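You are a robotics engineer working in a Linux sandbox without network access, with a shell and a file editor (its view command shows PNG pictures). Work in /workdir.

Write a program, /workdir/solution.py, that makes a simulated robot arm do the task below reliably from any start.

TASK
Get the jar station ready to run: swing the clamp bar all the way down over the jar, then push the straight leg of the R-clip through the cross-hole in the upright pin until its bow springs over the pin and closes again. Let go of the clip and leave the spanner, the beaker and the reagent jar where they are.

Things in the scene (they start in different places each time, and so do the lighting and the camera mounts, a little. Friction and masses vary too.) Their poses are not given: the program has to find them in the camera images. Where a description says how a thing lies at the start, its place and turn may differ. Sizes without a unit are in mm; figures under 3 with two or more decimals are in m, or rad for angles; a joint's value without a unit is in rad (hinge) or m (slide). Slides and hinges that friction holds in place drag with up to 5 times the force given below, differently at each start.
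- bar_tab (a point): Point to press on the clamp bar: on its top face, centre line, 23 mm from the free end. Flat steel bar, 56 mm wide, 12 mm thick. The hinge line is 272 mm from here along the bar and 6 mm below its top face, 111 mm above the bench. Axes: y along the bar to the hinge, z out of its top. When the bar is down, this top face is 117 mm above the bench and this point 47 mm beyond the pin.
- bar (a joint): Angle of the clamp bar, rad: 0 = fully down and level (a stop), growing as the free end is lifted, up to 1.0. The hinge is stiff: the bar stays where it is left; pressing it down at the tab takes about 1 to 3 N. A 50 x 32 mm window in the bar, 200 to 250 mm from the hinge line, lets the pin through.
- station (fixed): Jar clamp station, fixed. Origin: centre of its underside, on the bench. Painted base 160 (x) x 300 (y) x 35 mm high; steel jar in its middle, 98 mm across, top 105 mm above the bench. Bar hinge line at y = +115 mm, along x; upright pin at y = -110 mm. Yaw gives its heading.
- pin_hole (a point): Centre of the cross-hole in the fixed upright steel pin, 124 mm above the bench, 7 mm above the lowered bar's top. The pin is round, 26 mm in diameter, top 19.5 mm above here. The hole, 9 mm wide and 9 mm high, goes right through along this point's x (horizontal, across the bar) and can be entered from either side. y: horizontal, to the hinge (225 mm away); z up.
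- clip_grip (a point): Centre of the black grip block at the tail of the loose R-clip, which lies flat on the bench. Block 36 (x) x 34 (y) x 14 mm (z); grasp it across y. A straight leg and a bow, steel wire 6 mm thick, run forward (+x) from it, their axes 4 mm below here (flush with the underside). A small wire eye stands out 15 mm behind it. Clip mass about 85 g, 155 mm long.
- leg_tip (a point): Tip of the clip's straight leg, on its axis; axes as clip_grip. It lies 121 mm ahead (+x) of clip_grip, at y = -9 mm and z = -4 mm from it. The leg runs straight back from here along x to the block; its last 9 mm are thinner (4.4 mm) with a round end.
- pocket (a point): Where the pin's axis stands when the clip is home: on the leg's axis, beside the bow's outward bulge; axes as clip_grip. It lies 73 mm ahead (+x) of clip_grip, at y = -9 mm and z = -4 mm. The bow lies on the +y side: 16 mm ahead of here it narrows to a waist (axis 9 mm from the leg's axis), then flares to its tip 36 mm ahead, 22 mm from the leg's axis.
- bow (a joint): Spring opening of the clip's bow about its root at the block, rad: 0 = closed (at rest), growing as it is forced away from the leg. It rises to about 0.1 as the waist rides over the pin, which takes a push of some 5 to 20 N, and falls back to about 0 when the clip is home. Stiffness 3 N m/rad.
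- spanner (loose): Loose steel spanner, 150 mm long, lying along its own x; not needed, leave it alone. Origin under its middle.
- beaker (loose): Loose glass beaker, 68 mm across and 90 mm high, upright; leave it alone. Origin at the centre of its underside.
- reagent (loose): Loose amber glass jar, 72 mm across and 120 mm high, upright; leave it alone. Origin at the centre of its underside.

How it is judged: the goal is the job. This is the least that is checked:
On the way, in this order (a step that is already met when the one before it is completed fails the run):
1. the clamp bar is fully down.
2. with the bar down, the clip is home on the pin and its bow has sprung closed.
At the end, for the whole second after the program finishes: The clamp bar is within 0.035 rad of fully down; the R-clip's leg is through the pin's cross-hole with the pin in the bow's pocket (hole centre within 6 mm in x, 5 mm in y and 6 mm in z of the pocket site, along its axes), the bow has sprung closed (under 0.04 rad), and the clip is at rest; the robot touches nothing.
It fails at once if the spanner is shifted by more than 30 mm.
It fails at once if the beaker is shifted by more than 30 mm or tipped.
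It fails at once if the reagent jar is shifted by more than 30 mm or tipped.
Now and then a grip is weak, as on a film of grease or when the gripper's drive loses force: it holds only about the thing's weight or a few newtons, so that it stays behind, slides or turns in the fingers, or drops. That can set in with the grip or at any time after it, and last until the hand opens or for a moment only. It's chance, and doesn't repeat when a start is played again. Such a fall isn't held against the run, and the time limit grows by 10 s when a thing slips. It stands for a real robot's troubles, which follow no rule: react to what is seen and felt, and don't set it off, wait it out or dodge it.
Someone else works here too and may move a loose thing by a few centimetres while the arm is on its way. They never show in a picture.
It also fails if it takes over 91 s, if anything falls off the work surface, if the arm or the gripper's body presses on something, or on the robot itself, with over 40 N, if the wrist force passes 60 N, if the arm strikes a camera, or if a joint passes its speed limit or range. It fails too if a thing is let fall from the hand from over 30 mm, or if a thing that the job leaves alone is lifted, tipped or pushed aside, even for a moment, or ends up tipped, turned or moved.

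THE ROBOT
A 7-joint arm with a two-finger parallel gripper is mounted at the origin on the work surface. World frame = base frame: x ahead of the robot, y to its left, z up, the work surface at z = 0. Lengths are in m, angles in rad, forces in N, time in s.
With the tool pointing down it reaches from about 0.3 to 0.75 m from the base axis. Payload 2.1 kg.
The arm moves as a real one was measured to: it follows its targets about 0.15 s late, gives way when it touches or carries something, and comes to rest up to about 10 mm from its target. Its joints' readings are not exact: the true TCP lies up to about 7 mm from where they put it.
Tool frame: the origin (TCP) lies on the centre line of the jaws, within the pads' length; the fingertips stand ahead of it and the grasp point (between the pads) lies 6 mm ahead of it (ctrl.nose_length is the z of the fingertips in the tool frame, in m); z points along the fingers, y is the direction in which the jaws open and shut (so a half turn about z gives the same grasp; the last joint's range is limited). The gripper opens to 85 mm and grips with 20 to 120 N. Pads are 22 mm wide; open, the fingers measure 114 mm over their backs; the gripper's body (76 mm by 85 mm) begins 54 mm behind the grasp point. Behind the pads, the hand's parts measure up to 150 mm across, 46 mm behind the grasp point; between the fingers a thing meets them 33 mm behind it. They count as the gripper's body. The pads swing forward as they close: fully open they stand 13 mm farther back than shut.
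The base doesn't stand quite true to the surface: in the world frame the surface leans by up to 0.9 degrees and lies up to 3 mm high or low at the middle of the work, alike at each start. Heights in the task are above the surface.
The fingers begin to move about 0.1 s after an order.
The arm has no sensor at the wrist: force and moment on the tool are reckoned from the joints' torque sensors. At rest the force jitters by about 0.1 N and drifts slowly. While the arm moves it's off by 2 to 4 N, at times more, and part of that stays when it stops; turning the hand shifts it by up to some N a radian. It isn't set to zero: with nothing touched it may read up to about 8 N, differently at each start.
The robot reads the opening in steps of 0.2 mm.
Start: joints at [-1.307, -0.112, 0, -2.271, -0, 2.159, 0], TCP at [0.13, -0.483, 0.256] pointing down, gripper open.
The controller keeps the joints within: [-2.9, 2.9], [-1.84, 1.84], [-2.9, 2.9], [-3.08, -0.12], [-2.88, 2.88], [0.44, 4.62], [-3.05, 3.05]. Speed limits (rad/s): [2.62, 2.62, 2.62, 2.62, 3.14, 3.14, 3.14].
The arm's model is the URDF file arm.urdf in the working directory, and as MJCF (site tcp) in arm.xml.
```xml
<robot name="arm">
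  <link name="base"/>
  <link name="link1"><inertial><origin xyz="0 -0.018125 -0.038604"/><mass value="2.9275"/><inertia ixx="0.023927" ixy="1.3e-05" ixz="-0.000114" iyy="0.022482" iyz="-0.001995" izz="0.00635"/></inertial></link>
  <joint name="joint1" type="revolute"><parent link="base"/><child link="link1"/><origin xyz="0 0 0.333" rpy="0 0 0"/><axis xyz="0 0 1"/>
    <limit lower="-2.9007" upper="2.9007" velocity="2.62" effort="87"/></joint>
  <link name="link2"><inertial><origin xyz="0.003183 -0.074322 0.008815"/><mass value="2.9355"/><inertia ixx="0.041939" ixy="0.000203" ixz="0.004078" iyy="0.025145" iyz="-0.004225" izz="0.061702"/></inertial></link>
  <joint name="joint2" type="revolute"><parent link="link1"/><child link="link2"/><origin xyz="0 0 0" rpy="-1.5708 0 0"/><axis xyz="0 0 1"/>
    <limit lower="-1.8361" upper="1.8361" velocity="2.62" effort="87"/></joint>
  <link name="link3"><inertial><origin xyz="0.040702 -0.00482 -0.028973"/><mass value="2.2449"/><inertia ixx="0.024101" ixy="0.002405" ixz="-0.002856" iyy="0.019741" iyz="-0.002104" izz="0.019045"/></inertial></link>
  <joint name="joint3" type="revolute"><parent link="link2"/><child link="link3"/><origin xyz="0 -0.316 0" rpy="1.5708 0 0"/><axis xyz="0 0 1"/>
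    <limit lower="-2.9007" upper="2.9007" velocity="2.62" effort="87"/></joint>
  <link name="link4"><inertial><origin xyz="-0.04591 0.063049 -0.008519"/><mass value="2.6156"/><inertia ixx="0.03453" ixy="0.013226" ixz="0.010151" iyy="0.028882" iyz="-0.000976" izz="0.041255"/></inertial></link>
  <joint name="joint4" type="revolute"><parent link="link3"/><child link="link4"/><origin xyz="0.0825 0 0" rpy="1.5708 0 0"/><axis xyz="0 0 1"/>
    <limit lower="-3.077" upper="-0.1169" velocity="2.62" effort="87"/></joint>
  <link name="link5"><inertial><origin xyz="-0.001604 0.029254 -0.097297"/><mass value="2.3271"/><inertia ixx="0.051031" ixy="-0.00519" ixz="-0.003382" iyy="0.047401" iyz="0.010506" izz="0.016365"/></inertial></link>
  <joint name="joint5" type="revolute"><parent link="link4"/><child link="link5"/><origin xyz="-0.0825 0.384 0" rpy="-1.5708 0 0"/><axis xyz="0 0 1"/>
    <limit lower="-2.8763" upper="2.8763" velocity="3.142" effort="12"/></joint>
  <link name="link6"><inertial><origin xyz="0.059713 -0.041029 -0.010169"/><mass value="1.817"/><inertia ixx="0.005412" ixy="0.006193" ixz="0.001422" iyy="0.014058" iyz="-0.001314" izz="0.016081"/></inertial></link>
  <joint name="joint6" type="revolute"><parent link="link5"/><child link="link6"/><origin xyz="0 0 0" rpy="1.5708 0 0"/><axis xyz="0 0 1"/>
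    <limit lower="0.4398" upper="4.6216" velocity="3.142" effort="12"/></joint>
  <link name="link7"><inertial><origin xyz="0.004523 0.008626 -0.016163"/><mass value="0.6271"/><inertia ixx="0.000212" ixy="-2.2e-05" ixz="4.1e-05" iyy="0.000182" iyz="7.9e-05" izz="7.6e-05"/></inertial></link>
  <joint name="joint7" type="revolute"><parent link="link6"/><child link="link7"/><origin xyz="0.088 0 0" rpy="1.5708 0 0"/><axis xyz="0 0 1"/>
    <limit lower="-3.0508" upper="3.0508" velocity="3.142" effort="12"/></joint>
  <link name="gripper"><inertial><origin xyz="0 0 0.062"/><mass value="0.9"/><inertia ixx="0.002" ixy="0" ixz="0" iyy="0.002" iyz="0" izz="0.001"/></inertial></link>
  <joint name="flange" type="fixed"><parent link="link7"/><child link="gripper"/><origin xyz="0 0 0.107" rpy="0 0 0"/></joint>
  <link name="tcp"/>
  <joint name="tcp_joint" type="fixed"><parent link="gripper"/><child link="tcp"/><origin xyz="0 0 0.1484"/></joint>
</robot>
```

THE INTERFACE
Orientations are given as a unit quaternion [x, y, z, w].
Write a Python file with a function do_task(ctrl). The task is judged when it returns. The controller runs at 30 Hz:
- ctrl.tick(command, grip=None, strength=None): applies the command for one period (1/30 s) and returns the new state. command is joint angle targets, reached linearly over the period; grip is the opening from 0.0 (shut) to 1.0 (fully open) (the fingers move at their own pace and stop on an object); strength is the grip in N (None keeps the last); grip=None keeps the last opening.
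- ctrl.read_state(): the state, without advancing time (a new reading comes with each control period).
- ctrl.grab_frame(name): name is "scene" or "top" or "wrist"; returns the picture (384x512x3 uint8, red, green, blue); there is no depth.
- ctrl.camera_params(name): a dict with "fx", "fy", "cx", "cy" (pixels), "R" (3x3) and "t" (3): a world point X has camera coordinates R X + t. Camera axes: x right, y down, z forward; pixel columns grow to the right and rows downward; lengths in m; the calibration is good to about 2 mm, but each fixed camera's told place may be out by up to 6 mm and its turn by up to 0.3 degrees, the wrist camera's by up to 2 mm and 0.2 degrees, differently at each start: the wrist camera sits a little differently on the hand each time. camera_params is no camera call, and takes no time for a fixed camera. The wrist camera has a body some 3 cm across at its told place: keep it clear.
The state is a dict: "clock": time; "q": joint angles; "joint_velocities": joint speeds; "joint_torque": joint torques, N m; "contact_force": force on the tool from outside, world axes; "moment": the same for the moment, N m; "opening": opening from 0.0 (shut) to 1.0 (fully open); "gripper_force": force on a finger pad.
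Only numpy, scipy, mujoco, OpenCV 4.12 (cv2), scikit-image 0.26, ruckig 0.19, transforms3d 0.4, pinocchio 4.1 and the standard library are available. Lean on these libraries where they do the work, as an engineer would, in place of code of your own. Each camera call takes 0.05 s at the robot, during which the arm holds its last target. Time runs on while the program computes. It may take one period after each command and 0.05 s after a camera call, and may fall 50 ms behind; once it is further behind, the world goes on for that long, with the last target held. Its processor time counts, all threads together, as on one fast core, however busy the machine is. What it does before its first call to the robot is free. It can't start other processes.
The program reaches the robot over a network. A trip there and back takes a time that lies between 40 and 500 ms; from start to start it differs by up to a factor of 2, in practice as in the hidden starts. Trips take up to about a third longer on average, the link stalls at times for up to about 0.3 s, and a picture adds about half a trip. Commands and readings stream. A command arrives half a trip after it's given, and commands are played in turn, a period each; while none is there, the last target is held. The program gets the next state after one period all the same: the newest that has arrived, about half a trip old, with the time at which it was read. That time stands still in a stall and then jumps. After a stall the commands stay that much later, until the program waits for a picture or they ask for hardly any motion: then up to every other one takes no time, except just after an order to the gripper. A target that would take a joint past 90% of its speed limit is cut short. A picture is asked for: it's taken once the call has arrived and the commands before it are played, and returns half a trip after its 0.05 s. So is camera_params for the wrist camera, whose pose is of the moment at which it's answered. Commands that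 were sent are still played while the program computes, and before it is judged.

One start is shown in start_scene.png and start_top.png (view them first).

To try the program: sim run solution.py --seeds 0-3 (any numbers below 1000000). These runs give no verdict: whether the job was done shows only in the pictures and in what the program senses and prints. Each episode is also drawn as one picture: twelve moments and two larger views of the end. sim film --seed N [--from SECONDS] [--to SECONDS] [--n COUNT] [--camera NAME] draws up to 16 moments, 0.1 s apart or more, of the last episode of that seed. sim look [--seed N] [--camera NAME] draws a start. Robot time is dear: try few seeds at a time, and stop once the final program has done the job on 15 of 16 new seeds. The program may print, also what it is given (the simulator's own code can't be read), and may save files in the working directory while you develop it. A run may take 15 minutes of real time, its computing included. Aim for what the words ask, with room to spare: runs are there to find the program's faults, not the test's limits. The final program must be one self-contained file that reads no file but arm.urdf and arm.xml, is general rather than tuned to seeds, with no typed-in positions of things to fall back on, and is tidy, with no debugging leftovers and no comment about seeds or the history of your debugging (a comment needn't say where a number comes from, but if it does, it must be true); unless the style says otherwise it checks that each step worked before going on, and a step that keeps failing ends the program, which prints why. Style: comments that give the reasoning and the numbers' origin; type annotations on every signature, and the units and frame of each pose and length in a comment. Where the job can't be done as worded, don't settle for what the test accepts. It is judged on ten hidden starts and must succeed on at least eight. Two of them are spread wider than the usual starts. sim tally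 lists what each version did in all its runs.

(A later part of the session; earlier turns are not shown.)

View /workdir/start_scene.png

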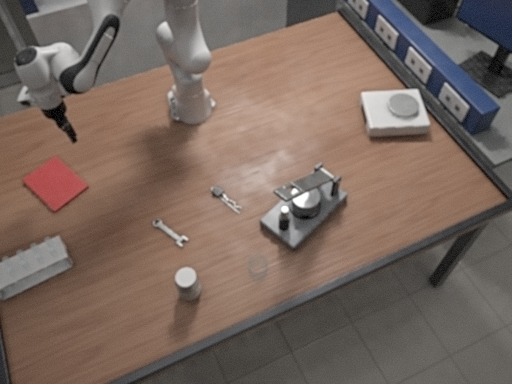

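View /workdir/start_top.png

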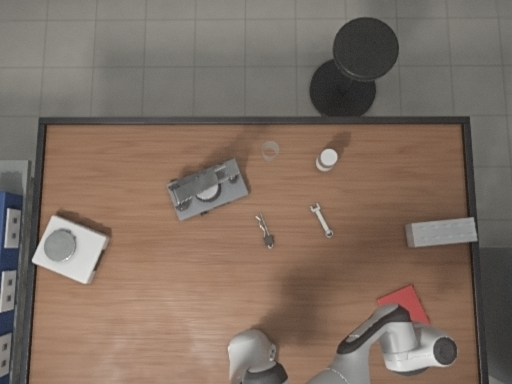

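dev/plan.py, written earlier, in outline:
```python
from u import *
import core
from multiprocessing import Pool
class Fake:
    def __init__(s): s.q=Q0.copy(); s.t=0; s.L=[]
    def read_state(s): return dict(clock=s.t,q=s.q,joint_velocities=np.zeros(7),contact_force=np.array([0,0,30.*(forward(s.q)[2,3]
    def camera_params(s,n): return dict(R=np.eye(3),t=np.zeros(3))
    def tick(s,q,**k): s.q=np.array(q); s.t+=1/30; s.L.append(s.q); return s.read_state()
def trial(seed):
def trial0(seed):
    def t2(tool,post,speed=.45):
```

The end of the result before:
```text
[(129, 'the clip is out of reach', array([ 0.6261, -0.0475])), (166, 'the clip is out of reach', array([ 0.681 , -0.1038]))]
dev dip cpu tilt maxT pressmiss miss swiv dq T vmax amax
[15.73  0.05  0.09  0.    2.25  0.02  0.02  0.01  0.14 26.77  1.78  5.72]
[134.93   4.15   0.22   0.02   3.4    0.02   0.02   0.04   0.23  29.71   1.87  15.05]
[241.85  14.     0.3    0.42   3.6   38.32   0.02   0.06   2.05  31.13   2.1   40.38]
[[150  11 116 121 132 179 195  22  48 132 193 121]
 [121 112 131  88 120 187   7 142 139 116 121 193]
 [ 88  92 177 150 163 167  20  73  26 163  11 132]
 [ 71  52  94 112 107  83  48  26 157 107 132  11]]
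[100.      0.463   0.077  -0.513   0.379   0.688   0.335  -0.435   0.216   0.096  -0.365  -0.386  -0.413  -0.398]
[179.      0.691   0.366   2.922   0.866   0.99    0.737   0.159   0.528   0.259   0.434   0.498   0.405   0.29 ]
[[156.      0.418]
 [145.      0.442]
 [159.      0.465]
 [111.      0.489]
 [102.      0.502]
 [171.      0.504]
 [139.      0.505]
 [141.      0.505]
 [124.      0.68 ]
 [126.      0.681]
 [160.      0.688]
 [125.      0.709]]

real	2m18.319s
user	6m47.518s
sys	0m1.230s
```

```bash
cd /workdir && cat > dev/pl4.py <<'E'
from plan import *
def first(seed):
    g=np.random.default_rng(seed); c=Fake(); c.p=0; j=Job.__new__(Job); r=j.robot=Robot(c); j.nose=.025
    j.station=Station(pose((g.uniform(.45,.7),g.uniform(.06,.38),0),(0,0,g.uniform(-.65,.65))),g.uniform(.4,1.0))
    j.outward=bool(np.linalg.norm(apply(j.station.frame,HOLE)[:2])>.485); j.posture=best_posture([j.over_pin(),j.over_pin(STANDOFF-HOME)],Q0)
    tab=j.on_bar(j.station.angle); lookout=hand_down(level(tab),(.08,0,.045))@pose(rotvec=(0,0,np.pi))
    try: r.travel(lookout,j.posture,.6)
    except Failure: return seed,-99,-99
    core.STATION_TOPS=apply(bar_frame(j.station.angle),BAR_EDGES[:,0]); core.HAND_PARTS[0,3]=.015
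    a=min(j.clearance(forward(q)) for q in c.L); b=min(j.clearance(t) for t in r.line(j.on_bar(j.station.angle+.15),.2))
    return seed,a*1e3,b*1e3
with Pool(4) as p: R=np.array(p.map(first,range(300)))
np.set_printoptions(precision=0); print(R[np.argsort(R[:,1])[:6]],R[np.argsort(R[:,2])[:6]])
E
export OMP_NUM_THREADS=1; python dev/pl4.py; sim run dev/run.py --seeds 156,8
```

```text
[[ 48.  17.  22.]
 [212.  22.  21.]
 [ 61.  23.  22.]
 [ 99.  23.  20.]
 [273.  23.  21.]
 [222.  25.  21.]] [[116.  28.  20.]
 [230.  48.  20.]
 [284.  34.  20.]
 [ 35.  48.  20.]
 [165.  30.  20.]
 [243.  47.  20.]]
seed 156: ran (39.24 s, 0.58 s of it while the program computed)
  peaks (forces smoothed over 0.04 s; joint_speed as a share of its limit): {'wrist_N': 9.01, 'joint_speed': 0.5}; upsets: ['clip was moved 20 mm at 9.7 s']
  printed:
      0.0 __init__ (array([0.498, 0.14 ]), -0.5, np.float64(0.57), 0.86, array([ 0. ,  0.1, -0. , -2.4, -0. ,  2.4,  0.5]))
      refind [0.509 0.143 0.003] [-0.006 -0.022 -0.526] 0.56 0.91
      8.6 press_bar [423.397  12.381 120.012]
       vis [451.351  52.778 125.284] -0.006 touch-vis 1.8
     11.8 survey_pin (True, array([451.274,  52.587, 126.008]), array([-0.006, -0.023, -0.521]), 0.76)
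      [0.97] 14.4 see_lying_clip (array([537.476, -70.961,   6.014]), array([ 0.   , -0.   ,  1.018]))
      [0.94] 16.9 see_lying_clip (array([537.175, -69.698,   7.817]), array([ 0.   , -0.   ,  1.028]))
     20.4 close_on [ 0.9  5.2 23.8] [-16. 357.   5.] tip [-111.2   -3.6   69.6]
      [0.92]  [0.91] 21.9 see_held_clip [-1.7 -1.  24.6] [ -7. 353.  57.] tip [-114.2   -3.5   70.2] gap 31.2 98N tip [-151.7  -54.9 -109.4]
     21.9 pick_up [-2.  -1.2 24.7] [ -7. 357.  59.] tip [-114.3   -3.4   70.8]
      [0.77]  [0.57] 25.5 see_held_clip [-2.1 -0.8 24.7] [ -9. 378.  47.] tip [-113.3   -4.5   73.2] gap 31.2 98N tip [-48.1  -3.3   1.5]
      [0.73]  [0.62] 31.9 see_held_clip [-2.1 -2.2 24.7] [ -7. 383.  62.] tip [-113.2   -4.    73.7] gap 31.2 98N tip [15.9  0.5 -1. ]
     35.4 push_home [47.346  2.901 -0.744]
      [0.83] 36.5 see_threaded_clip (45.7, array([ 75.3, -10.7,  -2.5]), array([-0.016, -0.141,  0.067]))
    The bar is down and the clip is home.
    rec 317506
seed 8: ran (74.92 s, 1.39 s of it while the program computed)
  peaks (forces smoothed over 0.04 s; joint_speed as a share of its limit): {'wrist_N': 20.09, 'joint_speed': 0.73}; upsets: ['clip was moved 16 mm at 8.1 s']
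  printed:
      0.0 __init__ (array([0.584, 0.15 ]), -0.06, np.float64(0.82), 0.9, array([-1.2,  0.3,  1.3, -2.3, -0.5,  2.4, -2.6]))
      refind [0.594 0.149 0.008] [-0.001 -0.021 -0.096] 0.8 0.87
     10.7 press_bar [569.582 -11.496 121.274]
       vis [579.771  38.676 130.445] -0.007 touch-vis -2.1
     14.0 survey_pin (True, array([579.451,  39.219, 129.606]), array([-0.001, -0.021, -0.095]), 0.76)
      [1.00] 16.8 see_lying_clip (array([457.087, -60.582,  11.603]), array([ 0.   , -0.   , -0.637]))
      [0.90] 20.9 see_lying_clip (array([457.449, -55.58 ,  12.967]), array([-0.   , -0.   , -0.642]))
     25.6 close_on [ 0.9 -2.2 22.7] [ -3. 463.  -2.] tip [-105.6  -11.5   80.3]
      [0.69]  [0.51]  [0.44] 27.1 see_held_clip [-3.1  1.7 24.7] [  0. 468.  10.] tip [-109.4   -6.1   82.9] gap 0.0 0N tip [ -20.7 -163.7 -103. ]
    Starting over with the clip: the clip didn't come up with the hand as it lay.
     27.9 put_back 
      [0.83] 28.4 see_lying_clip (array([465.153, -42.761,  12.594]), array([ 0.   ,  0.   , -0.689]))
      [0.83] 32.3 see_lying_clip (array([465.691, -42.683,  12.851]), array([ 0.   , -0.   , -0.689]))
     36.2 close_on [ 0.5 -2.3 23. ] [ 19. 478.   1.] tip [-105.1  -10.5   82.4]
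      [0.77]  [0.72]  [0.80] 37.5 see_held_clip [ 1.3 -0.8 28.1] [ 18. 570.  -3.] tip [-98.4  -9.5  96.9] gap 28.9 99N tip [ -17.8 -152.8 -105. ]
    Starting over with the clip: the clip didn't come up with the hand as it lay.
     39.5 put_back 
      [0.87] 40.2 see_lying_clip (array([469.471, -40.153,  12.214]), array([-0.   ,  0.   , -0.704]))
      [0.94] 45.5 see_lying_clip (array([469.32 , -43.014,  10.605]), array([ 0.   , -0.   , -0.697]))
     49.0 close_on [ 1.9 -1.1 18.9] [  1. -18.  22.] tip [-119.3   -7.5   20.8]
      [0.94]  [0.94] 50.5 see_held_clip [ 1.6 -0.2 19.9] [  1. -45.  18.] tip [-119.6   -7.    18.6] gap 31.1 100N tip [   0.3 -168.4 -102.4]
     50.5 pick_up [ 1.4 -0.2 19.9] [  1. -18.  14.] tip [-119.8   -7.5   21.8]
      [0.88] 54.8 see_held_clip [ 1.4 -0.9 20. ] [  2. -59.  32.] tip [-119.8   -6.    16.8] gap 31.1 100N tip [-60.6   0.6  -1.9]
      [0.59]  [0.69] 61.5 see_held_clip [ 0.4 -0.6 20.1] [  1. 148.   1.] tip [-118.7   -9.5   41.9] gap 31.1 100N tip [16.1 -1.  -0.8]
      [0.72] 61.5 see_threaded_clip (16.4, array([104.6,  -8.8,  -3.3]), array([-0.002,  0.019,  0.016]))
      [0.86] 62.6 see_threaded_clip (5.5, array([115.5,  -9.4,  -4.7]), array([-0.028, -0.188, -0.013]))
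    The clip is 43 mm from home; gripping it again.
     71.0 push_home [47.348  0.146  0.05 ]
      [0.71] 72.0 see_threaded_clip (45.0, array([ 76. , -10.1,  -3.5]), array([ 0.013, -0.153, -0.015]))
    The bar is down and the clip is home.
    rec 281241
seed 8 drawn, picture: /workdir/pics/film_33_8.png
seed 156 drawn, picture: /workdir/pics/film_33_156.png
2 run
```

View /workdir/pics/film_33_8.png

```bash
cd /workdir && cat dev/show2.py dev/trace.py; python dev/show2.py 281241
```

View /workdir/m.png

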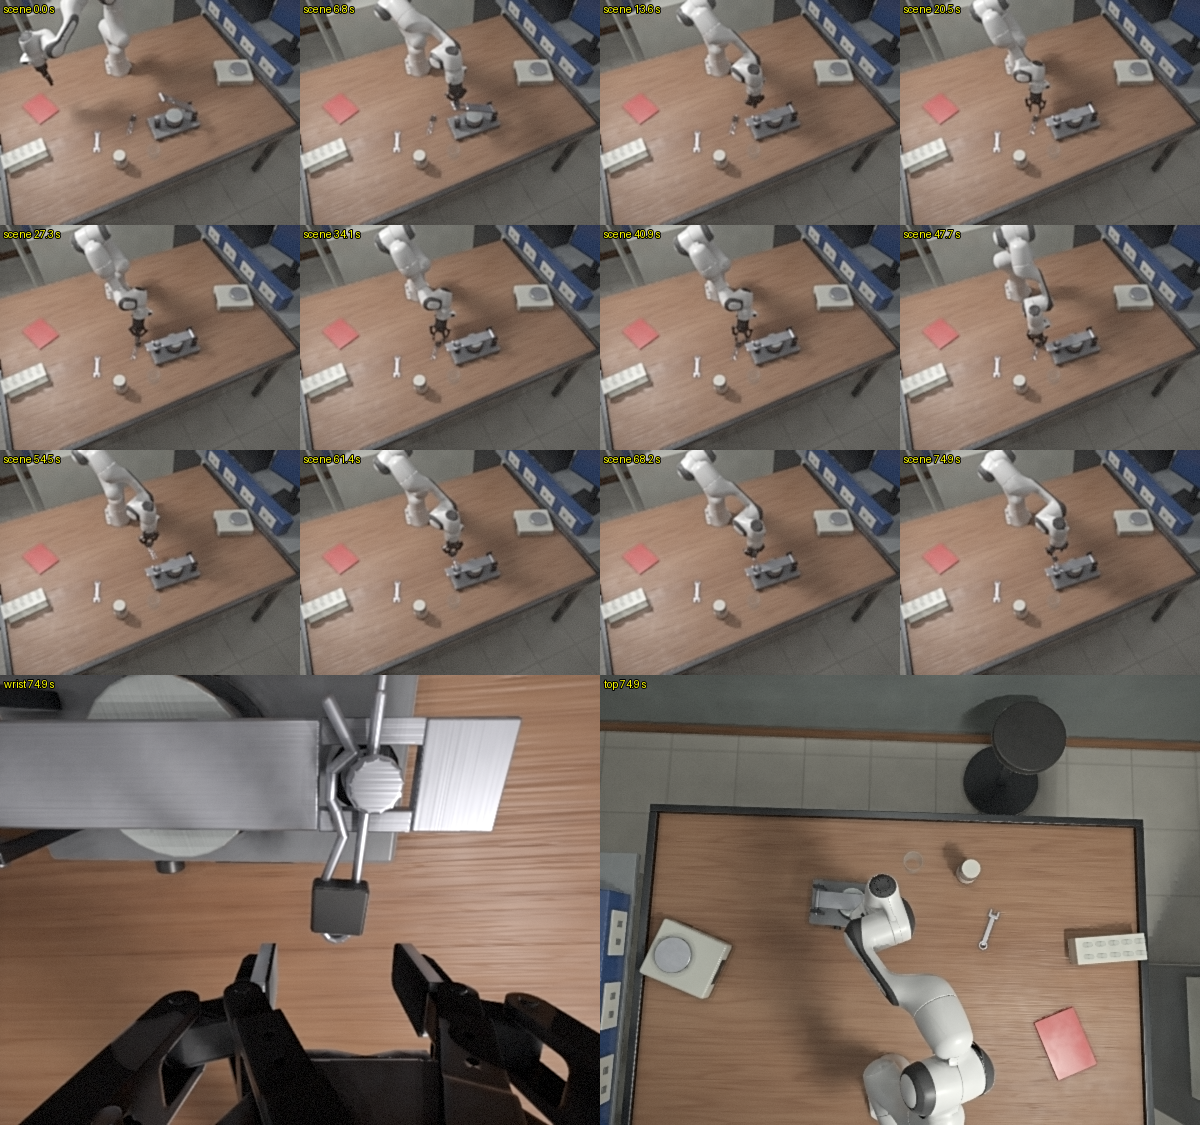

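```text
import pickle,sys,cv2,numpy as np
R=pickle.load(open(f'data/r{sys.argv[1]}.pkl','rb'))
T=[]
for tag,im,cp,cam,us,tool,s in R['views']:
    if len(sys.argv)>2 and tag not in sys.argv[2:]: continue
    im=im[...,::-1].copy(); cv2.drawContours(im,cv2.findContours(us,0,1)[0],-1,(255,0,0)); cv2.putText(im,f"{tag} {s['clock']:.1f}",(5,15),0,.5,(0,255,0)); T.append(im)
while len(T)%4: T.append(T[0]*0)
cv2.imwrite('m.png',np.vstack([np.hstack(T[i:i+4]) for i in range(0,len(T),4)]))
from u import *
k,t0,t1,n=sys.argv[1],float(sys.argv[2]),float(sys.argv[3]),int(sys.argv[4])
R=pickle.load(open(f'data/r{k}.pkl','rb')); i=[i for i,v in enumerate(R['views']) if v[0] in('carry_to_pin','thread') and v[6]['clock']<t0+1][-1]
F,_,held=R['ctx'][i][:3]; H=np.linalg.inv(F@pose(HOLE)); L=[l for l in R['log'] if t0<=l[2]['clock']<=t1]; f0=L[0][2]['contact_force']; m0=L[0][2]['moment']
for c,kw,s in L[::n]: print(f"{s['clock']:.2f}",(1e3*apply(H@forward(c)@held,LEG_TIP)).round(1),(1e3*apply(H@forward(s['q'])@held,LEG_TIP)).round(1),(1e3*turn_of(H@forward(s['q'])@held)).round(),(H[:3,:3]@(s['contact_force']-f0)).round(1),(H[:3,:3]@(s['moment']-m0)).round(2),round(s['gripper_force']),round(s['opening']*85,1))
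```

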